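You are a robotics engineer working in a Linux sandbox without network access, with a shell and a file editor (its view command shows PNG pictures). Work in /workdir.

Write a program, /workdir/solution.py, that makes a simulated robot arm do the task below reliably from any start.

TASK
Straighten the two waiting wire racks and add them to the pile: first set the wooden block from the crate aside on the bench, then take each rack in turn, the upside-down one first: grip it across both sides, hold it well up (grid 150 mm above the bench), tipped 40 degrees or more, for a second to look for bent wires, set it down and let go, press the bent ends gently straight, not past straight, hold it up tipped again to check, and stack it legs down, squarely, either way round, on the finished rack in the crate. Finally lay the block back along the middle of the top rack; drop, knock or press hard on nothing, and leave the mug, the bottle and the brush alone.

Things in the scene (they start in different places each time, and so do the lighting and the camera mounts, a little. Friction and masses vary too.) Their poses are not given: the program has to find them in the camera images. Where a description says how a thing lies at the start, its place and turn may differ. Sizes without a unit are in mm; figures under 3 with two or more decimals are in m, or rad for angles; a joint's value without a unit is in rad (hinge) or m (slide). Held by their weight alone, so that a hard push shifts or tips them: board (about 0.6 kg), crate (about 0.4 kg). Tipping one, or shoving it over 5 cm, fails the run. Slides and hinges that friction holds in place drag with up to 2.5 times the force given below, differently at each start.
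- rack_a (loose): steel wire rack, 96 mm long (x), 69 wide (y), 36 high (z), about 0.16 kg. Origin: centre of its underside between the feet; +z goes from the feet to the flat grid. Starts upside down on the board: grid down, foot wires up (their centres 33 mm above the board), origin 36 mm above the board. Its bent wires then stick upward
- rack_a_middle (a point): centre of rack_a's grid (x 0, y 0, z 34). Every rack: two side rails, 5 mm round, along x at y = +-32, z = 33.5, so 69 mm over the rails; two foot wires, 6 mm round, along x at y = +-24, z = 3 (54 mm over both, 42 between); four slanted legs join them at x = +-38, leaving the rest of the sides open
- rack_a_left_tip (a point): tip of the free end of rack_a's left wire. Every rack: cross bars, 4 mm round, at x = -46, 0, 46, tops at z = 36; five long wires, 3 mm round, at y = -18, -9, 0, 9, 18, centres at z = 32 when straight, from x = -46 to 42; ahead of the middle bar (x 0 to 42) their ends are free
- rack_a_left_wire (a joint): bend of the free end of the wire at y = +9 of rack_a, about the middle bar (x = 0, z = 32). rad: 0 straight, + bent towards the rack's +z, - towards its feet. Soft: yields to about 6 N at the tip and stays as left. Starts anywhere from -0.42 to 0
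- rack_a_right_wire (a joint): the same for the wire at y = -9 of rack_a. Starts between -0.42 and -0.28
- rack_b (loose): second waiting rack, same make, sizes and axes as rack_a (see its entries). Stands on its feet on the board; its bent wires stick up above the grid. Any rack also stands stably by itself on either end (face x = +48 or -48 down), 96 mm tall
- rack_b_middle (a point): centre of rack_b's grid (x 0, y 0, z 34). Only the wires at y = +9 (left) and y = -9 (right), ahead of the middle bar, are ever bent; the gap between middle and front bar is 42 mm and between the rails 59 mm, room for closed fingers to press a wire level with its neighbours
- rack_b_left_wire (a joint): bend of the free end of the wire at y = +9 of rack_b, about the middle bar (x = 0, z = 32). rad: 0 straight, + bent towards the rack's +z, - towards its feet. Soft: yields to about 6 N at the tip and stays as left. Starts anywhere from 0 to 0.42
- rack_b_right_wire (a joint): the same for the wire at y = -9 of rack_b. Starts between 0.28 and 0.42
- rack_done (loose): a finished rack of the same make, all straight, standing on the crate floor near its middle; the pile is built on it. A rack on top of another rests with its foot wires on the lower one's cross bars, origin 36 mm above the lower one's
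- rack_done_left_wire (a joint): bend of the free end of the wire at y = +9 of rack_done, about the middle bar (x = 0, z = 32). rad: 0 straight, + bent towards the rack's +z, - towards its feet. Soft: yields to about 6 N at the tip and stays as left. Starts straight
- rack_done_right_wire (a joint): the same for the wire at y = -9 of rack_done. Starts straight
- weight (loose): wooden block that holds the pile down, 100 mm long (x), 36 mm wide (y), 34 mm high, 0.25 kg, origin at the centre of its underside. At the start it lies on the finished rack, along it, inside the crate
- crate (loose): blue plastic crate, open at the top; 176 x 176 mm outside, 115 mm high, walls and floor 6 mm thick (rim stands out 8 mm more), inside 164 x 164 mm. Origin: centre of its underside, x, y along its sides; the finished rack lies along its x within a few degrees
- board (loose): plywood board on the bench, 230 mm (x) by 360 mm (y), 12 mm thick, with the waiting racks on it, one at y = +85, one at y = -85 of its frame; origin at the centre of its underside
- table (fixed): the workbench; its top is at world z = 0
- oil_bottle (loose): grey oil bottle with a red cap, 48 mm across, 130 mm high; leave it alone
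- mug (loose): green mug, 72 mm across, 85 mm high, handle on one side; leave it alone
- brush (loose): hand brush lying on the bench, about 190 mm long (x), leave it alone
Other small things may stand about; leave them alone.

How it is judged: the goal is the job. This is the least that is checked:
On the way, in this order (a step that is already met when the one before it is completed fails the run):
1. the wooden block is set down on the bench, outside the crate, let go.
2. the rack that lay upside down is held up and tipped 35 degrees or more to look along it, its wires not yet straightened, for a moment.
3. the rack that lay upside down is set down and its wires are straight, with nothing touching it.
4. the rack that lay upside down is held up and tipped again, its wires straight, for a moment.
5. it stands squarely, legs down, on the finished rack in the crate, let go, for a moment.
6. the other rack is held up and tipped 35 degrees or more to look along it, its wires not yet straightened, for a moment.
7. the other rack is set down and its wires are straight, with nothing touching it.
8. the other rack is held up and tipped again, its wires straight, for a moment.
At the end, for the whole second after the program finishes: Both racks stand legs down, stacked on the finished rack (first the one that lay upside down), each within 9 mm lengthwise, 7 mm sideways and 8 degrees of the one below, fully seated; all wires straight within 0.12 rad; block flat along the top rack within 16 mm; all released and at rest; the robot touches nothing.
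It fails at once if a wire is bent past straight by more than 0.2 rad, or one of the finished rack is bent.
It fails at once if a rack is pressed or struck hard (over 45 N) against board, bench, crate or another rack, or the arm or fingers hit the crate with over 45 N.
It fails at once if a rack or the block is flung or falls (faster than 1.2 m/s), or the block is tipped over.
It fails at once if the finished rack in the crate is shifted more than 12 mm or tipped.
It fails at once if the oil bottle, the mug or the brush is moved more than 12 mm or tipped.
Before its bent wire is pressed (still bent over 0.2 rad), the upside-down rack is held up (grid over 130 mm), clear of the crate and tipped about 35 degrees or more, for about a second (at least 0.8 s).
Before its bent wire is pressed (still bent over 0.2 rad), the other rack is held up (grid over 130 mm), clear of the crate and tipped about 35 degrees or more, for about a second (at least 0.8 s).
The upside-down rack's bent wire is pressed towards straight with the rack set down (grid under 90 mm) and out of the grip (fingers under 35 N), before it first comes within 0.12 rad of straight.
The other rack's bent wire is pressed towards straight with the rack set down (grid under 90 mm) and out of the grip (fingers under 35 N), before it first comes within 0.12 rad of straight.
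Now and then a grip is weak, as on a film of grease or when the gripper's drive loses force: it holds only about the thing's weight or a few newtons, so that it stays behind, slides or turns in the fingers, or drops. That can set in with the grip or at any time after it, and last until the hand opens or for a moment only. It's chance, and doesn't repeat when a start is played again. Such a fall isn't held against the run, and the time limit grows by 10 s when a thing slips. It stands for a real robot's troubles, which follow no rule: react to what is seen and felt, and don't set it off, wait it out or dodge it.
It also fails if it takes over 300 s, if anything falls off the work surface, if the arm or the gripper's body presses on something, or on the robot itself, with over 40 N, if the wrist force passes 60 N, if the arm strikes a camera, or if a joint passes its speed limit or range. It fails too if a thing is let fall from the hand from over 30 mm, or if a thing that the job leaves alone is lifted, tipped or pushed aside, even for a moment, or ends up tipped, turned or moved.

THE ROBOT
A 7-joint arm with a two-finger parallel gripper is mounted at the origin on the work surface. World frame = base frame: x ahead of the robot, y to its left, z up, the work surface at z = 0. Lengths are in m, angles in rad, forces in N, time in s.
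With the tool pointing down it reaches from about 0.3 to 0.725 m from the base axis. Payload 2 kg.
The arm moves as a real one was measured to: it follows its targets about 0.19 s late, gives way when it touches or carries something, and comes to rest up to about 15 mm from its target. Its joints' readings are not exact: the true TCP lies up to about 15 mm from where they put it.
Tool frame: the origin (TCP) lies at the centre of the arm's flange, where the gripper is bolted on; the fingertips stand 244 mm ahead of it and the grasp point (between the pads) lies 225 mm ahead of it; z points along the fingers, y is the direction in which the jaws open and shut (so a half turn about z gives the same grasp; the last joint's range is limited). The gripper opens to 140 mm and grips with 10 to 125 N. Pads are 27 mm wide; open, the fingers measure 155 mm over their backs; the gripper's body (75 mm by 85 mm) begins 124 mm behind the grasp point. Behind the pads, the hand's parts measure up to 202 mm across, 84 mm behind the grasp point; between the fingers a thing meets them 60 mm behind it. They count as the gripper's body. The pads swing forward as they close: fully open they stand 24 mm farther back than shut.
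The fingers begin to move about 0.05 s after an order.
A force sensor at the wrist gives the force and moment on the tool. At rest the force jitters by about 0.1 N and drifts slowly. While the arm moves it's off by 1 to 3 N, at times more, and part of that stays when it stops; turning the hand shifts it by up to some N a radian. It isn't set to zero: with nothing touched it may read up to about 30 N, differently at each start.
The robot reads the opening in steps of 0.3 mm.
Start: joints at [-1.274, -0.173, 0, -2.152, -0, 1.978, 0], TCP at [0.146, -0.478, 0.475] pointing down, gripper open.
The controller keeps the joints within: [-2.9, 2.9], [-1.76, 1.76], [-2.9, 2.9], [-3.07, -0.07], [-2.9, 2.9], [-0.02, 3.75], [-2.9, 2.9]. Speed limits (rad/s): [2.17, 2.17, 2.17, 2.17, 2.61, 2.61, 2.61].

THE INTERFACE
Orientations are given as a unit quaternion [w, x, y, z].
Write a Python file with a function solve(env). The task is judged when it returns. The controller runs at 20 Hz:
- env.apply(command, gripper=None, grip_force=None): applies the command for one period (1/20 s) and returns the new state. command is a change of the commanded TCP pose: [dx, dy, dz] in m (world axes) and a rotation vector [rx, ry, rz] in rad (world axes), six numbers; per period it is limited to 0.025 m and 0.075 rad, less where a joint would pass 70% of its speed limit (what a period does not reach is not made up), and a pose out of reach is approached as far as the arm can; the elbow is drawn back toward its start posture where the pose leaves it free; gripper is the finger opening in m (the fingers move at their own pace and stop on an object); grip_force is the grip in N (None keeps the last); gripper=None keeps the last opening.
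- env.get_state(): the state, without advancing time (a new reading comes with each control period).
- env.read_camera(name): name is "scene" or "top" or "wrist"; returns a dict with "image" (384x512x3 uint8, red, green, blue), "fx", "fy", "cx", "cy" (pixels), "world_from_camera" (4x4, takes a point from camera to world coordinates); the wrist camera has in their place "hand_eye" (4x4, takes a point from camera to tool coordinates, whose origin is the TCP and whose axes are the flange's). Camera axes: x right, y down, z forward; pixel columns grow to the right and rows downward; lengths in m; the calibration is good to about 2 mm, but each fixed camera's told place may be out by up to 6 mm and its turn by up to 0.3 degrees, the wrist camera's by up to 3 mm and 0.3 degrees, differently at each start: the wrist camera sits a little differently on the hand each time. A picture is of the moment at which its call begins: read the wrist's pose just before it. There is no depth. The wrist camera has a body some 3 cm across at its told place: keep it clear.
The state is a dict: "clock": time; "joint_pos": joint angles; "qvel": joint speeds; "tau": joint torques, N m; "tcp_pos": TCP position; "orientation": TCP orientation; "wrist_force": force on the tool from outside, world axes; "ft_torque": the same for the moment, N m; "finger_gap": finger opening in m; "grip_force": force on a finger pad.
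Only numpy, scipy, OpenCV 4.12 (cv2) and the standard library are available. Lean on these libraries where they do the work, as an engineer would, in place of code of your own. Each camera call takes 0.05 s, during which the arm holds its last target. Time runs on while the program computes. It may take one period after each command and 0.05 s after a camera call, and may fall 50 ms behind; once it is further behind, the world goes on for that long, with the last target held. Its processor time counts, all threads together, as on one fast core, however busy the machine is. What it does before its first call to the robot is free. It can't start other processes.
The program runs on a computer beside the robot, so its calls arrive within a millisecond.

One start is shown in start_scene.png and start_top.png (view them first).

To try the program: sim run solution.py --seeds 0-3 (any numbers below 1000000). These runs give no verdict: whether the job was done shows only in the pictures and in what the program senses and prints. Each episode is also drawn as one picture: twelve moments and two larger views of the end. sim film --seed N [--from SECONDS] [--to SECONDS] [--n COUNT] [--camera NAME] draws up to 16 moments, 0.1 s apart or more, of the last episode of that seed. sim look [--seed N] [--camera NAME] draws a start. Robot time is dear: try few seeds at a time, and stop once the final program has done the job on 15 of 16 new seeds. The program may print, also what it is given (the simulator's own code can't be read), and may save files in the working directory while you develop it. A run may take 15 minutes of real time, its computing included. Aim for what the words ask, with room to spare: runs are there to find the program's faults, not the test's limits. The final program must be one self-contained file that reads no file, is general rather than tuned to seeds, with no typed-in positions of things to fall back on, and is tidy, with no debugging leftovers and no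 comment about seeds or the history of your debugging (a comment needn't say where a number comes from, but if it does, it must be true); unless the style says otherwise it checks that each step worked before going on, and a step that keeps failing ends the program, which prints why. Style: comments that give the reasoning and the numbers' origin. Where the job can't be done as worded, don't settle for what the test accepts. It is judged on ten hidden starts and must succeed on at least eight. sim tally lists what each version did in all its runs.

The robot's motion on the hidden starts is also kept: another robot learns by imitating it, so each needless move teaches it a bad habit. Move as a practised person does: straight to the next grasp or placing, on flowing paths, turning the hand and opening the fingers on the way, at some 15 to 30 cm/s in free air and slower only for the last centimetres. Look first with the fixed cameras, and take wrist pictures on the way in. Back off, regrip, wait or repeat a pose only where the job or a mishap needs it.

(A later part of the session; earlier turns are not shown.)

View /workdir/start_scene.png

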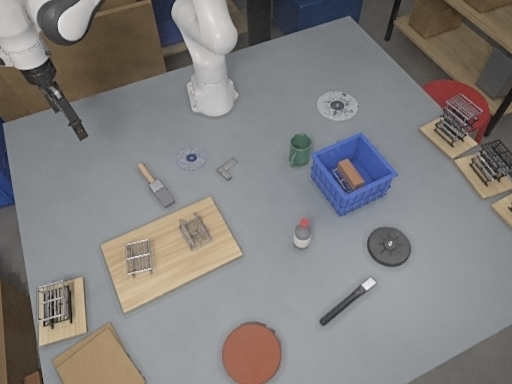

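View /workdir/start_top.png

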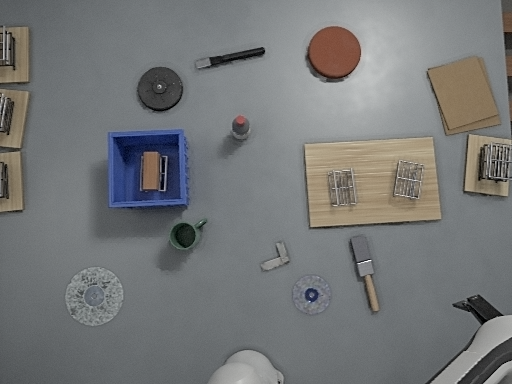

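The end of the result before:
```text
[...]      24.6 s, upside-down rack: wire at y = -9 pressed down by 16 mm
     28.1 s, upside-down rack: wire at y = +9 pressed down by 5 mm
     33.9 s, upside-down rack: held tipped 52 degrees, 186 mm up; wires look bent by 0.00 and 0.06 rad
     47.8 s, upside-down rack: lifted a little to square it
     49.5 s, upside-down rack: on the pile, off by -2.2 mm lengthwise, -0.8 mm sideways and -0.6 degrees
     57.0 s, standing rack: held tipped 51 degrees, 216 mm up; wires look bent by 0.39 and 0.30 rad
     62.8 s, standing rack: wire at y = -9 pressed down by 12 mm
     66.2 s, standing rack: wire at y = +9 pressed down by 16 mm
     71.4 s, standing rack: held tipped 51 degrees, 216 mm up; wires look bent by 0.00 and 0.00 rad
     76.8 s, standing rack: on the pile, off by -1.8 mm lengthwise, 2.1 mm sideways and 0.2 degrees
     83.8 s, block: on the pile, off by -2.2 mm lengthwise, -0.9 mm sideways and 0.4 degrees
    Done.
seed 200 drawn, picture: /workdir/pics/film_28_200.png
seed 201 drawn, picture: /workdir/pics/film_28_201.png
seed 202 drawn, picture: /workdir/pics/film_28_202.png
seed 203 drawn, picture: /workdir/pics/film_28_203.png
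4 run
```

```bash
cd /workdir && md5sum solution.py && sim run solution.py --seeds 204-209 | grep -v -e "printed" -e "set down on"
```

View /workdir/pics/film_28_201.png

```text
a63528a07a7822d61b1af0215236fa80  solution.py
seed 204: ran (78.9 s)
  peaks (forces smoothed over 0.04 s; joint_speed as a share of its limit): {'wrist_N': 23.9, 'joint_speed': 0.56}
     18.1 s, upside-down rack: held tipped 52 degrees, 202 mm up; wires look bent by 0.18 and 0.39 rad
     23.9 s, upside-down rack: wire at y = -9 pressed down by 13 mm
     27.4 s, upside-down rack: wire at y = +9 pressed down by 9 mm
     33.1 s, upside-down rack: held tipped 52 degrees, 186 mm up; wires look bent by 0.00 and 0.00 rad
     46.2 s, upside-down rack: on the pile, off by -2.7 mm lengthwise, -2.0 mm sideways and -0.3 degrees
     53.9 s, standing rack: held tipped 49 degrees, 217 mm up; wires look bent by 0.03 and 0.39 rad
     59.9 s, standing rack: wire at y = -9 pressed down by 16 mm
     65.0 s, standing rack: held tipped 51 degrees, 215 mm up; wires look bent by 0.06 and 0.00 rad
     70.5 s, standing rack: on the pile, off by -1.4 mm lengthwise, 1.1 mm sideways and 0.1 degrees
     77.6 s, block: on the pile, off by 3.6 mm lengthwise, -0.8 mm sideways and 0.6 degrees
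    Done.
seed 205: ran (81.8 s)
  peaks (forces smoothed over 0.04 s; joint_speed as a share of its limit): {'wrist_N': 25.44, 'joint_speed': 0.58}
     18.3 s, upside-down rack: held tipped 49 degrees, 196 mm up; wires look bent by 0.18 and 0.39 rad
     24.3 s, upside-down rack: wire at y = -9 pressed down by 14 mm
     28.0 s, upside-down rack: wire at y = +9 pressed down by 7 mm
     33.7 s, upside-down rack: held tipped 52 degrees, 186 mm up; wires look bent by 0.00 and 0.00 rad
     46.4 s, upside-down rack: on the pile, off by -3.3 mm lengthwise, -0.3 mm sideways and -0.8 degrees
     53.9 s, standing rack: held tipped 50 degrees, 217 mm up; wires look bent by 0.18 and 0.27 rad
     59.7 s, standing rack: wire at y = -9 pressed down by 11 mm
     63.1 s, standing rack: wire at y = +9 pressed down by 8 mm
     68.2 s, standing rack: held tipped 51 degrees, 215 mm up; wires look bent by 0.00 and 0.00 rad
     73.5 s, standing rack: on the pile, off by 0.8 mm lengthwise, 1.0 mm sideways and 0.5 degrees
     80.5 s, block: on the pile, off by -0.6 mm lengthwise, -1.5 mm sideways and 0.7 degrees
    Done.
seed 206: ran (82.4 s)
  peaks (forces smoothed over 0.04 s; joint_speed as a share of its limit): {'wrist_N': 21.77, 'joint_speed': 0.58}
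     18.1 s, upside-down rack: held tipped 50 degrees, 195 mm up; wires look bent by 0.12 and 0.39 rad
     23.9 s, upside-down rack: wire at y = -9 pressed down by 16 mm
     27.3 s, upside-down rack: wire at y = +9 pressed down by 6 mm
     33.1 s, upside-down rack: held tipped 51 degrees, 185 mm up; wires look bent by 0.00 and 0.00 rad
     45.8 s, upside-down rack: on the pile, off by -2.4 mm lengthwise, 0.5 mm sideways and -0.1 degrees
     53.4 s, standing rack: held tipped 50 degrees, 219 mm up; wires look bent by 0.06 and 0.33 rad
     59.2 s, standing rack: wire at y = -9 pressed down by 16 mm
     62.8 s, standing rack: wire at y = +9 pressed down by 5 mm
     67.8 s, standing rack: held tipped 51 degrees, 216 mm up; wires look bent by 0.00 and 0.00 rad
     73.5 s, standing rack: on the pile, off by 0.4 mm lengthwise, -0.2 mm sideways and 0.1 degrees
     81.1 s, block: on the pile, off by -3.4 mm lengthwise, -1.1 mm sideways and 0.9 degrees
    Done.
seed 207: ran (87.4 s)
  peaks (forces smoothed over 0.04 s; joint_speed as a share of its limit): {'wrist_N': 21.33, 'joint_speed': 0.55}
     14.3 s, upside-down rack: MISHAP, the grip is too weak to lift it
     21.5 s, upside-down rack: held tipped 51 degrees, 197 mm up; wires look bent by 0.30 and 0.33 rad
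     27.4 s, upside-down rack: wire at y = -9 pressed down by 13 mm
     30.6 s, upside-down rack: wire at y = +9 pressed down by 12 mm
     36.2 s, upside-down rack: held tipped 53 degrees, 186 mm up; wires look bent by 0.00 and 0.00 rad
     49.5 s, upside-down rack: on the pile, off by -2.9 mm lengthwise, -0.0 mm sideways and -0.6 degrees
     57.5 s, standing rack: held tipped 50 degrees, 218 mm up; wires look bent by 0.18 and 0.30 rad
     63.5 s, standing rack: wire at y = -9 pressed down by 15 mm
     67.0 s, standing rack: wire at y = +9 pressed down by 11 mm
     72.2 s, standing rack: held tipped 51 degrees, 216 mm up; wires look bent by 0.03 and 0.03 rad
     78.0 s, standing rack: on the pile, off by -0.9 mm lengthwise, 1.7 mm sideways and 0.2 degrees
     86.1 s, block: on the pile, off by 4.8 mm lengthwise, -0.6 mm sideways and -0.6 degrees
    Done.
seed 208: ran (77.45 s)
  peaks (forces smoothed over 0.04 s; joint_speed as a share of its limit): {'wrist_N': 24.7, 'joint_speed': 0.56}
     17.3 s, upside-down rack: held tipped 50 degrees, 195 mm up; wires look bent by 0.39 and 0.42 rad
     23.6 s, upside-down rack: wire at y = -9 pressed down by 12 mm
     27.1 s, upside-down rack: wire at y = +9 pressed down by 14 mm
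     32.8 s, upside-down rack: held tipped 52 degrees, 186 mm up; wires look bent by 0.03 and 0.00 rad
     44.6 s, upside-down rack: on the pile, off by -2.6 mm lengthwise, -1.6 mm sideways and -0.8 degrees
     52.4 s, standing rack: held tipped 50 degrees, 217 mm up; wires look bent by 0.00 and 0.36 rad
     58.4 s, standing rack: wire at y = -9 pressed down by 14 mm
     63.5 s, standing rack: held tipped 51 degrees, 215 mm up; wires look bent by 0.03 and 0.00 rad
     69.2 s, standing rack: on the pile, off by -1.8 mm lengthwise, 1.3 mm sideways and 0.1 degrees
     76.2 s, block: on the pile, off by -2.4 mm lengthwise, -1.1 mm sideways and 0.4 degrees
    Done.
seed 209: ran (80.4 s)
  peaks (forces smoothed over 0.04 s; joint_speed as a share of its limit): {'wrist_N': 21.3, 'joint_speed': 0.56}
     17.6 s, upside-down rack: held tipped 50 degrees, 196 mm up; wires look bent by 0.33 and 0.36 rad
     23.2 s, upside-down rack: wire at y = -9 pressed down by 14 mm
     26.5 s, upside-down rack: wire at y = +9 pressed down by 10 mm
     32.2 s, upside-down rack: held tipped 53 degrees, 185 mm up; wires look bent by 0.00 and 0.00 rad
     44.9 s, upside-down rack: on the pile, off by -0.2 mm lengthwise, 1.4 mm sideways and -0.6 degrees
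     53.0 s, standing rack: held tipped 50 degrees, 217 mm up; wires look bent by 0.00 and 0.36 rad
     59.2 s, standing rack: wire at y = -9 pressed down by 15 mm
     64.3 s, standing rack: held tipped 51 degrees, 216 mm up; wires look bent by 0.03 and 0.00 rad
     70.6 s, standing rack: on the pile, off by -1.5 mm lengthwise, 0.6 mm sideways and -0.2 degrees
     79.1 s, block: on the pile, off by 4.7 mm lengthwise, -1.4 mm sideways and 0.6 degrees
    Done.
seed 204 drawn, picture: /workdir/pics/film_34_204.png
seed 205 drawn, picture: /workdir/pics/film_34_205.png
seed 206 drawn, picture: /workdir/pics/film_34_206.png
seed 207 drawn, picture: /workdir/pics/film_34_207.png
seed 208 drawn, picture: /workdir/pics/film_34_208.png
seed 209 drawn, picture: /workdir/pics/film_34_209.png
6 run
```

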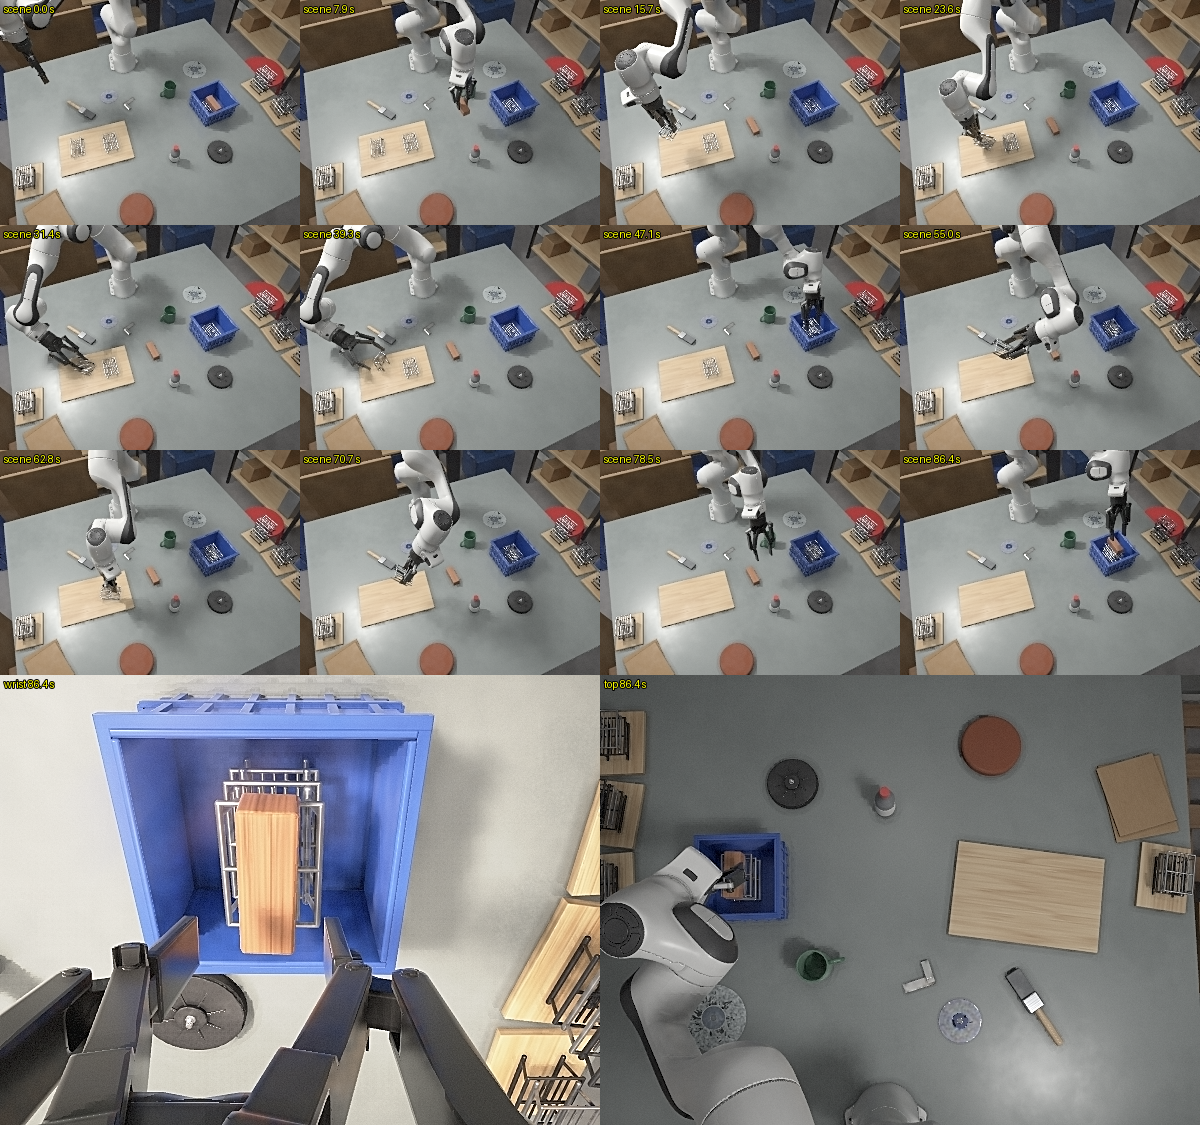

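```bash
cd /workdir && sim run solution.py --seeds 210-215 | grep -v -e "printed" -e "set down on"
```

```text
seed 210: ran (79.1 s)
  peaks (forces smoothed over 0.04 s; joint_speed as a share of its limit): {'wrist_N': 23.98, 'joint_speed': 0.56}
     16.6 s, upside-down rack: held tipped 50 degrees, 197 mm up; wires look bent by 0.12 and 0.45 rad
     22.8 s, upside-down rack: wire at y = -9 pressed down by 13 mm
     25.9 s, upside-down rack: wire at y = +9 pressed down by 6 mm
     31.7 s, upside-down rack: held tipped 53 degrees, 188 mm up; wires look bent by 0.03 and 0.06 rad
     43.8 s, upside-down rack: on the pile, off by 0.5 mm lengthwise, 1.2 mm sideways and -0.1 degrees
     51.2 s, standing rack: held tipped 50 degrees, 217 mm up; wires look bent by 0.45 and 0.27 rad
     57.1 s, standing rack: wire at y = -9 pressed down by 11 mm
     60.1 s, standing rack: wire at y = +9 pressed down by 16 mm
     65.3 s, standing rack: held tipped 51 degrees, 215 mm up; wires look bent by 0.00 and 0.00 rad
     70.8 s, standing rack: on the pile, off by 1.3 mm lengthwise, 0.3 mm sideways and -0.2 degrees
     77.8 s, block: on the pile, off by 2.2 mm lengthwise, 0.7 mm sideways and -0.7 degrees
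    Done.
seed 211: ran (83.05 s)
  peaks (forces smoothed over 0.04 s; joint_speed as a share of its limit): {'wrist_N': 25.15, 'joint_speed': 0.61}
     17.7 s, upside-down rack: held tipped 52 degrees, 199 mm up; wires look bent by 0.15 and 0.24 rad
     23.8 s, upside-down rack: wire at y = -9 pressed down by 15 mm
     27.4 s, upside-down rack: wire at y = +9 pressed down by 6 mm
     33.4 s, upside-down rack: held tipped 52 degrees, 183 mm up; wires look bent by 0.00 and 0.00 rad
     47.1 s, upside-down rack: on the pile, off by -2.0 mm lengthwise, -1.5 mm sideways and -0.4 degrees
     54.7 s, standing rack: held tipped 49 degrees, 218 mm up; wires look bent by 0.00 and 0.36 rad
     61.1 s, standing rack: wire at y = -9 pressed down by 18 mm
     64.7 s, standing rack: wire at y = +9 pressed down by 4 mm
     69.8 s, standing rack: held tipped 51 degrees, 215 mm up; wires look bent by 0.00 and 0.00 rad
     74.8 s, standing rack: on the pile, off by -1.4 mm lengthwise, 1.5 mm sideways and -0.0 degrees
     81.8 s, block: on the pile, off by -3.3 mm lengthwise, -0.7 mm sideways and 0.3 degrees
    Done.
seed 212: ran (83.4 s)
  peaks (forces smoothed over 0.04 s; joint_speed as a share of its limit): {'wrist_N': 21.94, 'joint_speed': 0.54}
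     13.6 s, upside-down rack: MISHAP, the grip is too weak to lift it
     20.5 s, upside-down rack: held tipped 52 degrees, 199 mm up; wires look bent by 0.36 and 0.24 rad
     26.8 s, upside-down rack: wire at y = -9 pressed down by 14 mm
     30.0 s, upside-down rack: wire at y = +9 pressed down by 17 mm
     36.8 s, upside-down rack: held tipped 52 degrees, 185 mm up; wires look bent by 0.00 and 0.00 rad
     50.5 s, upside-down rack: on the pile, off by -2.0 mm lengthwise, -0.1 mm sideways and 0.2 degrees
     58.0 s, standing rack: held tipped 49 degrees, 220 mm up; wires look bent by 0.00 and 0.24 rad
     64.2 s, standing rack: wire at y = -9 pressed down by 13 mm
     69.3 s, standing rack: held tipped 51 degrees, 216 mm up; wires look bent by 0.03 and 0.00 rad
     74.5 s, standing rack: on the pile, off by 0.3 mm lengthwise, 1.4 mm sideways and -0.1 degrees
     82.1 s, block: on the pile, off by -0.6 mm lengthwise, 1.1 mm sideways and 0.2 degrees
    Done.
seed 213: ran (83.35 s)
  peaks (forces smoothed over 0.04 s; joint_speed as a share of its limit): {'wrist_N': 23.74, 'joint_speed': 0.57}
     18.6 s, upside-down rack: held tipped 50 degrees, 195 mm up; wires look bent by 0.15 and 0.39 rad
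     24.9 s, upside-down rack: wire at y = -9 pressed down by 15 mm
     28.6 s, upside-down rack: wire at y = +9 pressed down by 6 mm
     34.3 s, upside-down rack: held tipped 52 degrees, 184 mm up; wires look bent by 0.00 and 0.00 rad
     47.4 s, upside-down rack: on the pile, off by -3.8 mm lengthwise, -1.6 mm sideways and -0.5 degrees
     54.5 s, standing rack: held tipped 51 degrees, 217 mm up; wires look bent by 0.06 and 0.36 rad
     60.4 s, standing rack: wire at y = -9 pressed down by 16 mm
     63.8 s, standing rack: wire at y = +9 pressed down by 3 mm
     68.9 s, standing rack: held tipped 51 degrees, 216 mm up; wires look bent by 0.03 and 0.00 rad
     74.2 s, standing rack: on the pile, off by -1.3 mm lengthwise, 0.8 mm sideways and 0.0 degrees
     82.0 s, block: on the pile, off by 3.2 mm lengthwise, -0.7 mm sideways and 0.6 degrees
    Done.
seed 214: ran (82.7 s)
  peaks (forces smoothed over 0.04 s; joint_speed as a share of its limit): {'wrist_N': 23.8, 'joint_speed': 0.56}
     17.1 s, upside-down rack: held tipped 45 degrees, 195 mm up; wires look bent by 0.42 and 0.39 rad
     23.4 s, upside-down rack: wire at y = -9 pressed down by 15 mm
     26.7 s, upside-down rack: wire at y = +9 pressed down by 15 mm
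     32.9 s, upside-down rack: held tipped 50 degrees, 181 mm up; wires look bent by 0.03 and 0.00 rad
     45.4 s, upside-down rack: on the pile, off by -2.0 mm lengthwise, -1.4 mm sideways and -0.5 degrees
     53.0 s, standing rack: held tipped 50 degrees, 217 mm up; wires look bent by 0.03 and 0.33 rad
     59.5 s, standing rack: wire at y = -9 pressed down by 16 mm
     63.0 s, standing rack: wire at y = +9 pressed down by 2 mm
     68.2 s, standing rack: held tipped 51 degrees, 216 mm up; wires look bent by 0.03 and 0.03 rad
     74.3 s, standing rack: on the pile, off by -3.2 mm lengthwise, 2.1 mm sideways and 0.4 degrees
     81.4 s, block: on the pile, off by -0.5 mm lengthwise, 0.6 mm sideways and -0.4 degrees
    Done.
seed 215: ran (83.9 s)
  peaks (forces smoothed over 0.04 s; joint_speed as a share of its limit): {'wrist_N': 25.12, 'joint_speed': 0.65}
     17.7 s, upside-down rack: held tipped 50 degrees, 195 mm up; wires look bent by 0.42 and 0.45 rad
     23.4 s, upside-down rack: wire at y = -9 pressed down by 16 mm
     26.4 s, upside-down rack: wire at y = +9 pressed down by 13 mm
     32.0 s, upside-down rack: held tipped 50 degrees, 185 mm up; wires look bent by 0.00 and 0.00 rad
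     44.5 s, upside-down rack: on the pile, off by -1.6 mm lengthwise, -0.6 mm sideways and -0.3 degrees
     53.0 s, standing rack: held tipped 50 degrees, 217 mm up; wires look bent by 0.09 and 0.36 rad
     59.5 s, standing rack: wire at y = -9 pressed down by 16 mm
     63.2 s, standing rack: wire at y = +9 pressed down by 10 mm
     68.3 s, standing rack: held tipped 51 degrees, 216 mm up; wires look bent by 0.00 and 0.03 rad
     74.5 s, standing rack: on the pile, off by 0.6 mm lengthwise, 0.3 mm sideways and -0.1 degrees
     82.6 s, block: on the pile, off by -3.7 mm lengthwise, 1.2 mm sideways and -0.3 degrees
    Done.
seed 210 drawn, picture: /workdir/pics/film_40_210.png
seed 211 drawn, picture: /workdir/pics/film_40_211.png
seed 212 drawn, picture: /workdir/pics/film_40_212.png
seed 213 drawn, picture: /workdir/pics/film_40_213.png
seed 214 drawn, picture: /workdir/pics/film_40_214.png
seed 215 drawn, picture: /workdir/pics/film_40_215.png
6 run
```

```bash
cd /workdir && python3 - <<'E'
import cv2,glob,numpy as np
W=[];D=[]
for s in range(200,216):
    im=cv2.imread(glob.glob('pics/film_*_%d.png'%s)[0])
    w=im[675:1005,110:430].copy(); cv2.putText(w,str(s),(5,320),0,.8,(0,255,255),2); W.append(cv2.resize(w,None,fx=1.5,fy=1.5))
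    a=cv2.cvtColor(im[0:225,0:300],6);b=cv2.cvtColor(im[450:675,900:1200],6)
    d=cv2.resize(np.dstack([b,b,a]),None,fx=1.6,fy=1.6,interpolation=cv2.INTER_CUBIC); cv2.putText(d,str(s),(5,350),0,.8,(0,255,255),2); D.append(d)
g=lambda L:np.vstack([np.hstack(L[i:i+4]) for i in range(0,16,4)])
cv2.imwrite('z.png',g(W));cv2.imwrite('y.png',g(D))
E
md5sum solution.py; sim tally
```

View /workdir/z.png

View /workdir/y.png

```text
a63528a07a7822d61b1af0215236fa80  solution.py
version 1, dev/p0.py: 2 runs, on seeds 0-1; peak wrist force 0 N, highest fall 0 mm, largest shift of a thing to be left alone 0 mm
version 2, dev/t.py: 1 runs, on seeds 0; peak wrist force 25 N, highest fall 0 mm, largest shift of a thing to be left alone 0 mm
version 3, dev/t.py: 1 runs, on seeds 0; peak wrist force 27 N, highest fall 13 mm, largest shift of a thing to be left alone 1 mm
version 4, dev/t.py: 2 runs, on seeds 0-1; peak wrist force 23 N, highest fall 0 mm, largest shift of a thing to be left alone 4 mm
version 5, dev/t.py: 3 runs, on seeds 1-3; peak wrist force 25 N, highest fall 2 mm, largest shift of a thing to be left alone 16 mm
version 6, dev/t.py: 1 runs, on seeds 3; peak wrist force 23 N, highest fall 0 mm, largest shift of a thing to be left alone 1 mm
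version 7, dev/t.py: 4 runs, on seeds 4-7; peak wrist force 25 N, highest fall 0 mm, largest shift of a thing to be left alone 3 mm
version 8, dev/t.py: 3 runs, on seeds 8-10; peak wrist force 24 N, highest fall 1 mm, largest shift of a thing to be left alone 2 mm
version 9, dev/ti.py: 1 runs, on seeds 11; peak wrist force 25 N, highest fall 105 mm, largest shift of a thing to be left alone 1 mm
version 10, dev/ti.py: 2 runs, on seeds 12-13; peak wrist force 25 N, highest fall 118 mm, largest shift of a thing to be left alone 0 mm
version 11, solution.py: 4 runs, on seeds 100-103; peak wrist force 25 N, highest fall 0 mm, largest shift of a thing to be left alone 3 mm
version 12, solution.py as it stands: 16 runs, on seeds 200-215; peak wrist force 25 N, highest fall 1 mm, largest shift of a thing to be left alone 3 mm
```

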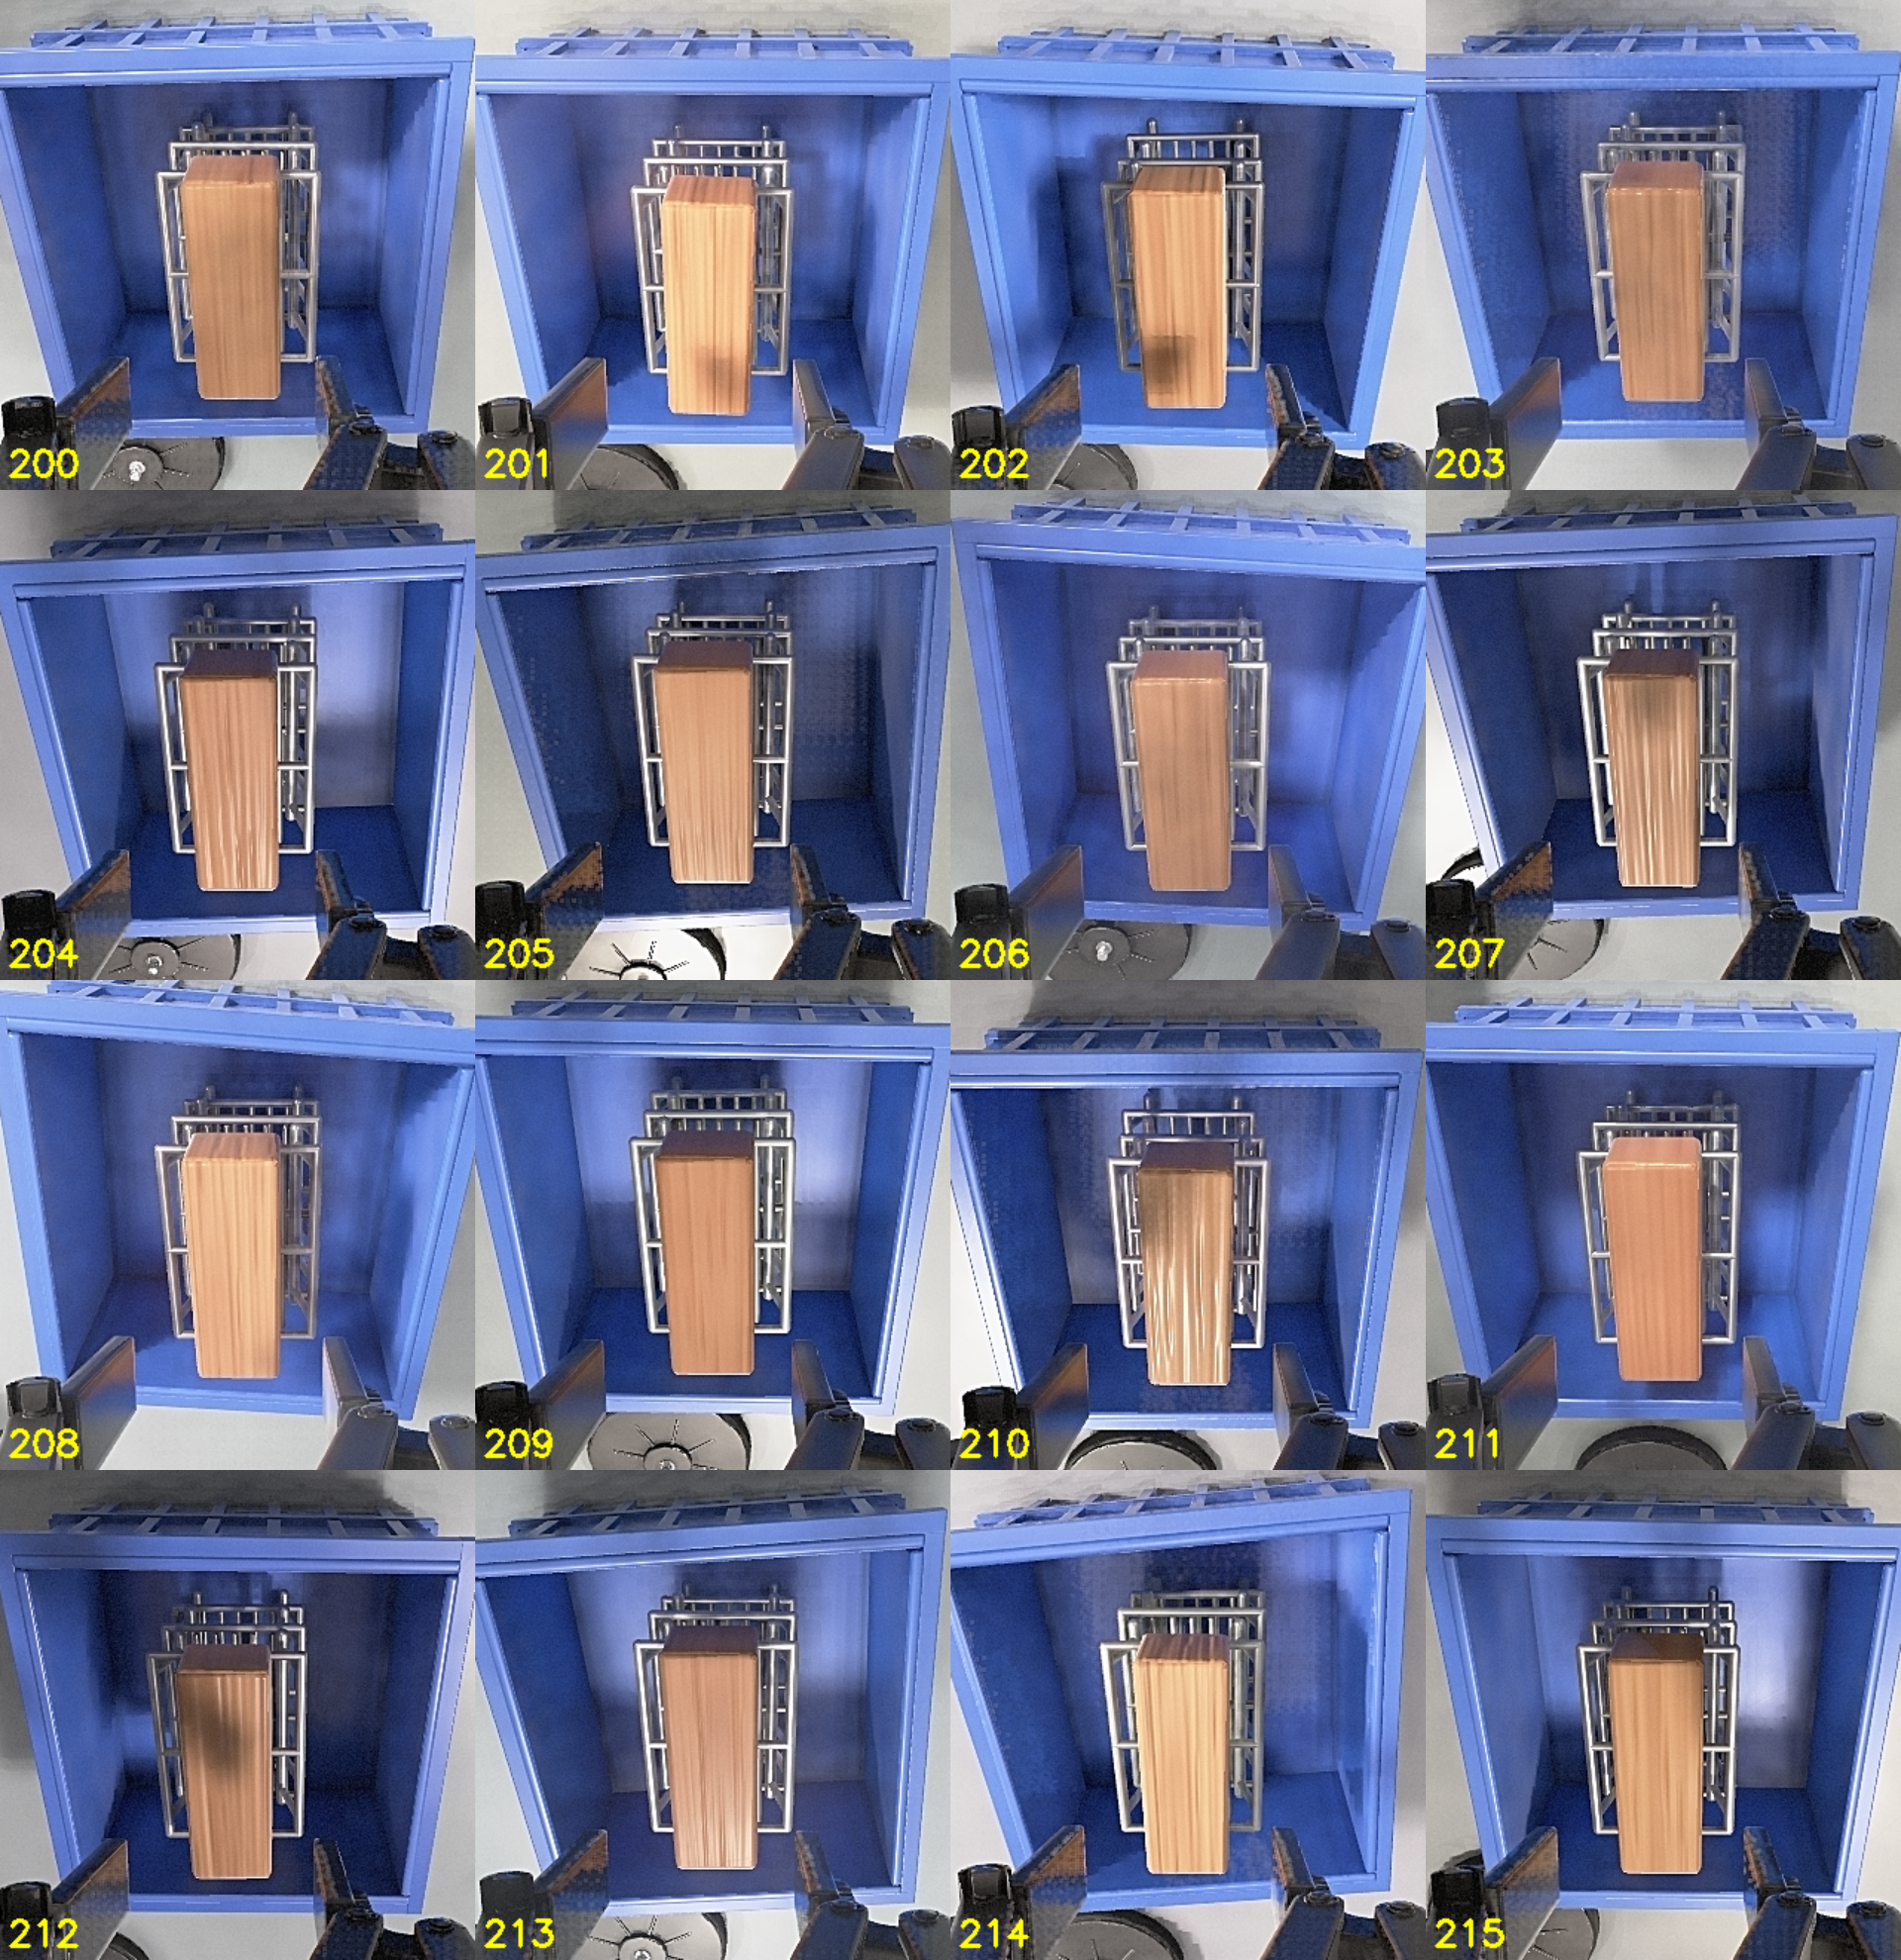

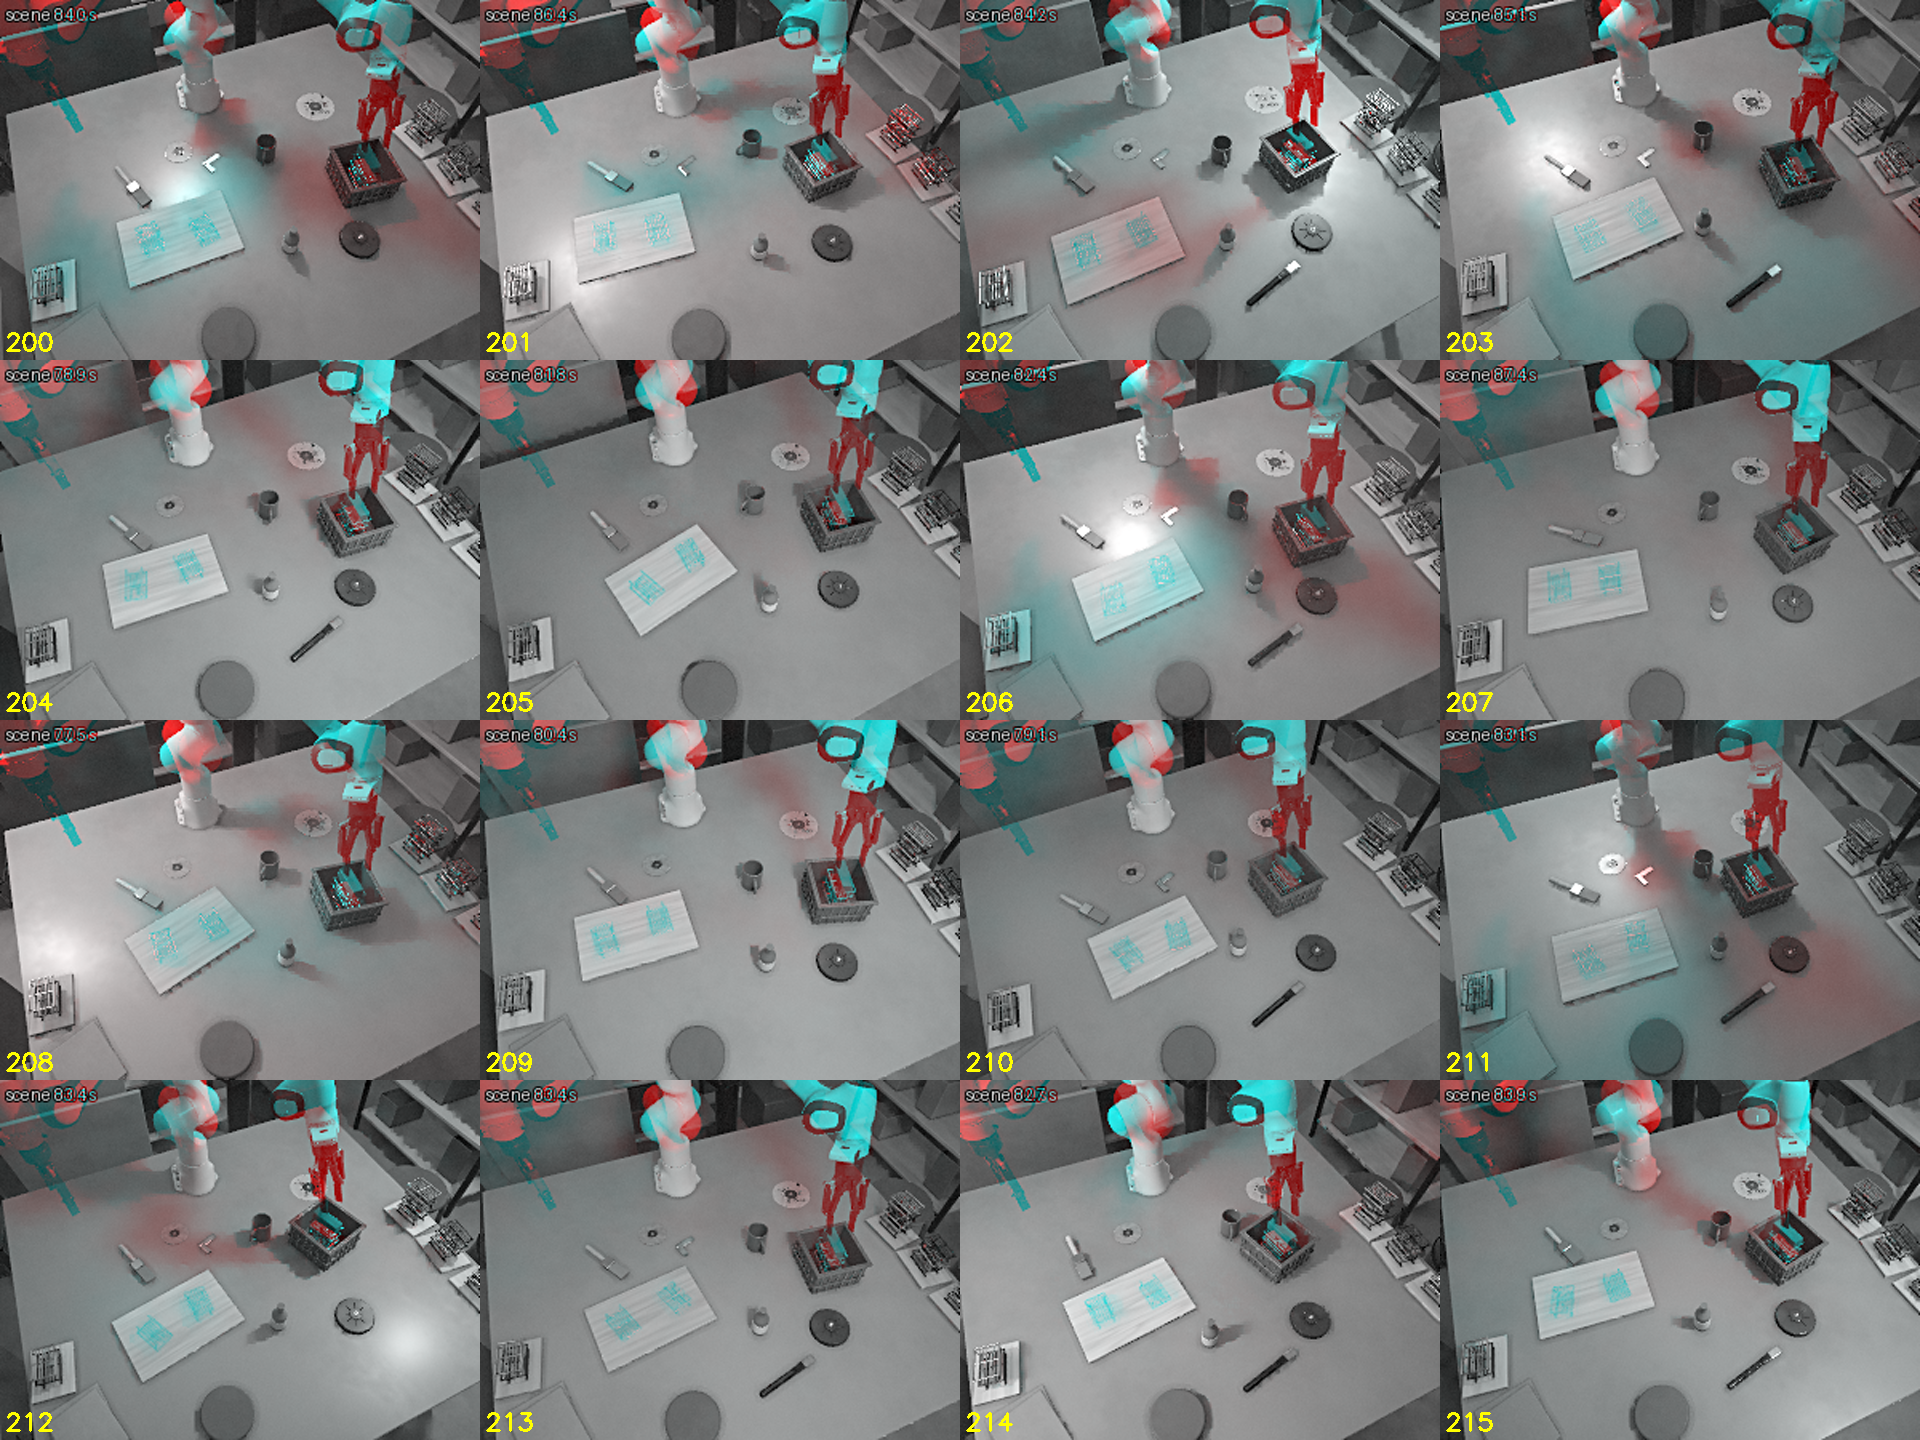

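```bash
cd /workdir && grep -n "#" solution.py | grep -v -- "-----" | cut -c1-140; grep -n -i -E "seed|open\(|pickle|debug|print\(" solution.py; wc -l solution.py
```

```text
118:# The ways a rack can rest: (pitch, roll, height of its centre). On its side it leans on a
119:# rail and a foot wire, whose outsides lie on a line 14 degrees off its z axis.
185:    SOFTNESS = 1.3      # px; the cameras blur colour by about this much
198:        self.known = np.zeros_like(self.grey)       # wires that show but are not being fitted
264:        colour = blur(np.abs(self.warmth), 0.6) / light ** 0.25    # shadows count for less
357:                # A pixel is worth little, as its error is shared with its neighbours.
390:GRASP = 0.225       # flange to grasp point
392:TRAVEL, LIFT, APPROACH, CREEP = 0.25, 0.19, 0.13, 0.03      # m/s
393:TURN = 1.1          # rad/s, inside the controller's 1.5
395:# Link table (a, d, alpha) of the Franka Panda, which reproduces the reported TCP.
441:    SPRINGS = np.diag([355] * 3 + [12] * 3), np.diag([25, 33, 48, 27, 26, 23, 8])   # tool, joints
443:    INERTIA = np.diag([5] * 3 + [0] * 3), np.diag([0.3, 0.6, 0.3, 0.3, 0.03, 0.03, 0.02])  # rough
446:    JOINT_STEP = 0.072      # rad a period, just under the controller's 70 % of 2.17 rad/s
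447:    BUMP = 18.0             # N; well above the sensor's error in motion, well below harm
459:        self.servo = np.ones(6)     # which of the six errors are being corrected
461:        self.held_width, self.load = None, 0.0      # load: upward force to add, N
462:        self.gripped_at = None                      # the hand at the grip, until it has left there
463:        self.slack = 0                              # periods of low force in this grip
464:        self.stiffness = 0.0                        # downwards, N/m
481:            # Speed rises as a half cosine at the start, and falls likewise after `cruise`.
507:        # A camera call costs a period; making it up keeps the speed even.
518:        # The path is slowed where a joint would near its limit.
521:        # The controller swings the elbow back by drawing the third joint to zero.
536:            # Pushing down on the springs would also push sideways; cancel that.
564:        # While a thing slides in the pads, their force reads half of the order or less.
570:            # If it is being lowered already, going on is the quickest way to safety.
634:        # The target goes further, since the springs must be stretched to push.
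653:            # Force alone is too noisy in motion: the hand must also have stopped sinking.
689:# How far a guess may be out, along and about the world's axes, for View.refine.
699:    least_score, sure_score = 0.8, 0.97     # of a fit that is believed, and of an exact one
700:    # At rest and in the hand. Its outline tells its distance too poorly to fit that.
705:        self.in_hand = None     # its pose in the tool frame while it is held
721:        self.press_rest = self.rest     # its bent wires stick up the way it first lies
726:        self.untouched = True           # no wire has been pressed yet
727:        self.free_end = None            # 0 or 1 for the pose's +x or -x, once it has been felt
739:        self.misfit = np.zeros((2, 2, len(BENDS)))      # by end, wire and bend
768:            gain -= 1.5 * np.abs(bends)             # a wire felt to be level needs clear evidence
770:            gain[:, 1, bends < 0.24] = -np.inf      # this wire always starts well bent
809:    # Exactly one lies upside down: take the pairing that explains the picture better.
817:    cap = (red - green > 35) & (np.abs(green - blue) < (red - green) / 2)      # red, not brown
836:    # 110 mm holds the block, the knuckles and the errors of the camera and the arm.
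845:CRUISE = 0.19       # grasp height at which fingers and block pass over the 130 mm bottle
846:FLY = 0.215         # the same with a rack; it also keeps a tipped grid above 150 mm
847:TIP = 50 * DEG      # 10 degrees more than asked
848:LEAN = 22 * DEG     # the hand leans so when stacking, which shows the camera the pile
849:# Headings, from the line out of the base, at which the hand tilts across that line and so
850:# stays within reach. At the first, a hand tilted far back lies away from bottle and crate.
852:# Grips: (point in the thing's frame, width). The block's keeps leaning fingertips 7 mm
853:# above its base.
895:        self.board_top = BOARD_TOP      # as the joint readings have it, once seen from the wrist
896:        self.layers = [np.eye(4)]       # the pile's racks, in the frame of its top one
936:            # Measured: this fit puts the fingertips 2.5 mm nearer than where they touch things.
988:        # A poorer match will do right where the thing was left, and for a rack on its end,
989:        # whose upright wires mirror the board and so hardly show.
1045:            # It can only have turned about the line between the pads, and slid.
1051:        # Against a cluttered background a small change is more likely the fit's error.
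1084:            # From above the rim, a finger would hide the thing unless the hand is wide open.
1108:            # The top camera had them the wrong way round: this is the standing one.
1138:            # The rack under the block gives its height.
1150:        thing.in_hand[1, 3] = 0     # the pads centre it
1193:        # Tilting along the radius would take the wrist out of reach, so most of the turn is first.
1212:        rack.checked = rack.pressed = bends.max() < 0.1     # 0.12 rad is allowed
1229:        # The arm's height error changes with the hand's tilt.
1239:                # A rack is best supported on the side to which it is shifted lengthwise.
1242:            # Measured: as it takes the touch, the arm gives 2.3 mm away from its base.
1250:            # The block hides most of the pile, which is known from the last rack put on it.
1270:        # A rack that lands askew is put right while it is still held.
1297:        self.lower(goal(), 0.015)       # the arm's height error here is not yet known
1314:        # Heights of the shut fingertips above the rack's centre: level with the wires, and
1315:        # clear of the foot wires or of a fully bent wire.
1327:        # A bend towards the camera looks smaller than it is, so a doubtful wire is pressed too.
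1332:            # Shut, the fingertips are 27 x 15 mm, and the wires' neighbours 15 mm apart. Turned
1333:            # a little, they bear on the bent wire near its tip and on the straight middle wire
1334:            # further back, and can never pass between two wires. x = 24 is between the cross bars.
1362:            # The wire at y = -9 starts at least 10 mm up. Nothing gave, so it is at the other end.
1385:            # Gripped 12 mm towards the hand, both wires' tips show beside the knuckles.
1409:            # The hand swings over the standing rack with its fingers wide on either side.
1420:            self.check_wires(rack, spot, heading, 0.0)      # half way round it is tipped by TIP
1462:        if np.hypot(*offset[:2, 3]) > 0.013 or abs(askew(offset)) > 10 * DEG:     # 16 mm is allowed
1497:        # It may have slid all the way, so the hand feels its way down, no lower than it was.
1517:                    # A fresh grip is the cure for a weak one.
900:        print(f"{self.arm.clock:5.1f} s, {thing.name}: {text}")
1610:        print("Done.")
1612:        print("Stopped:", reason)
1612 solution.py
```

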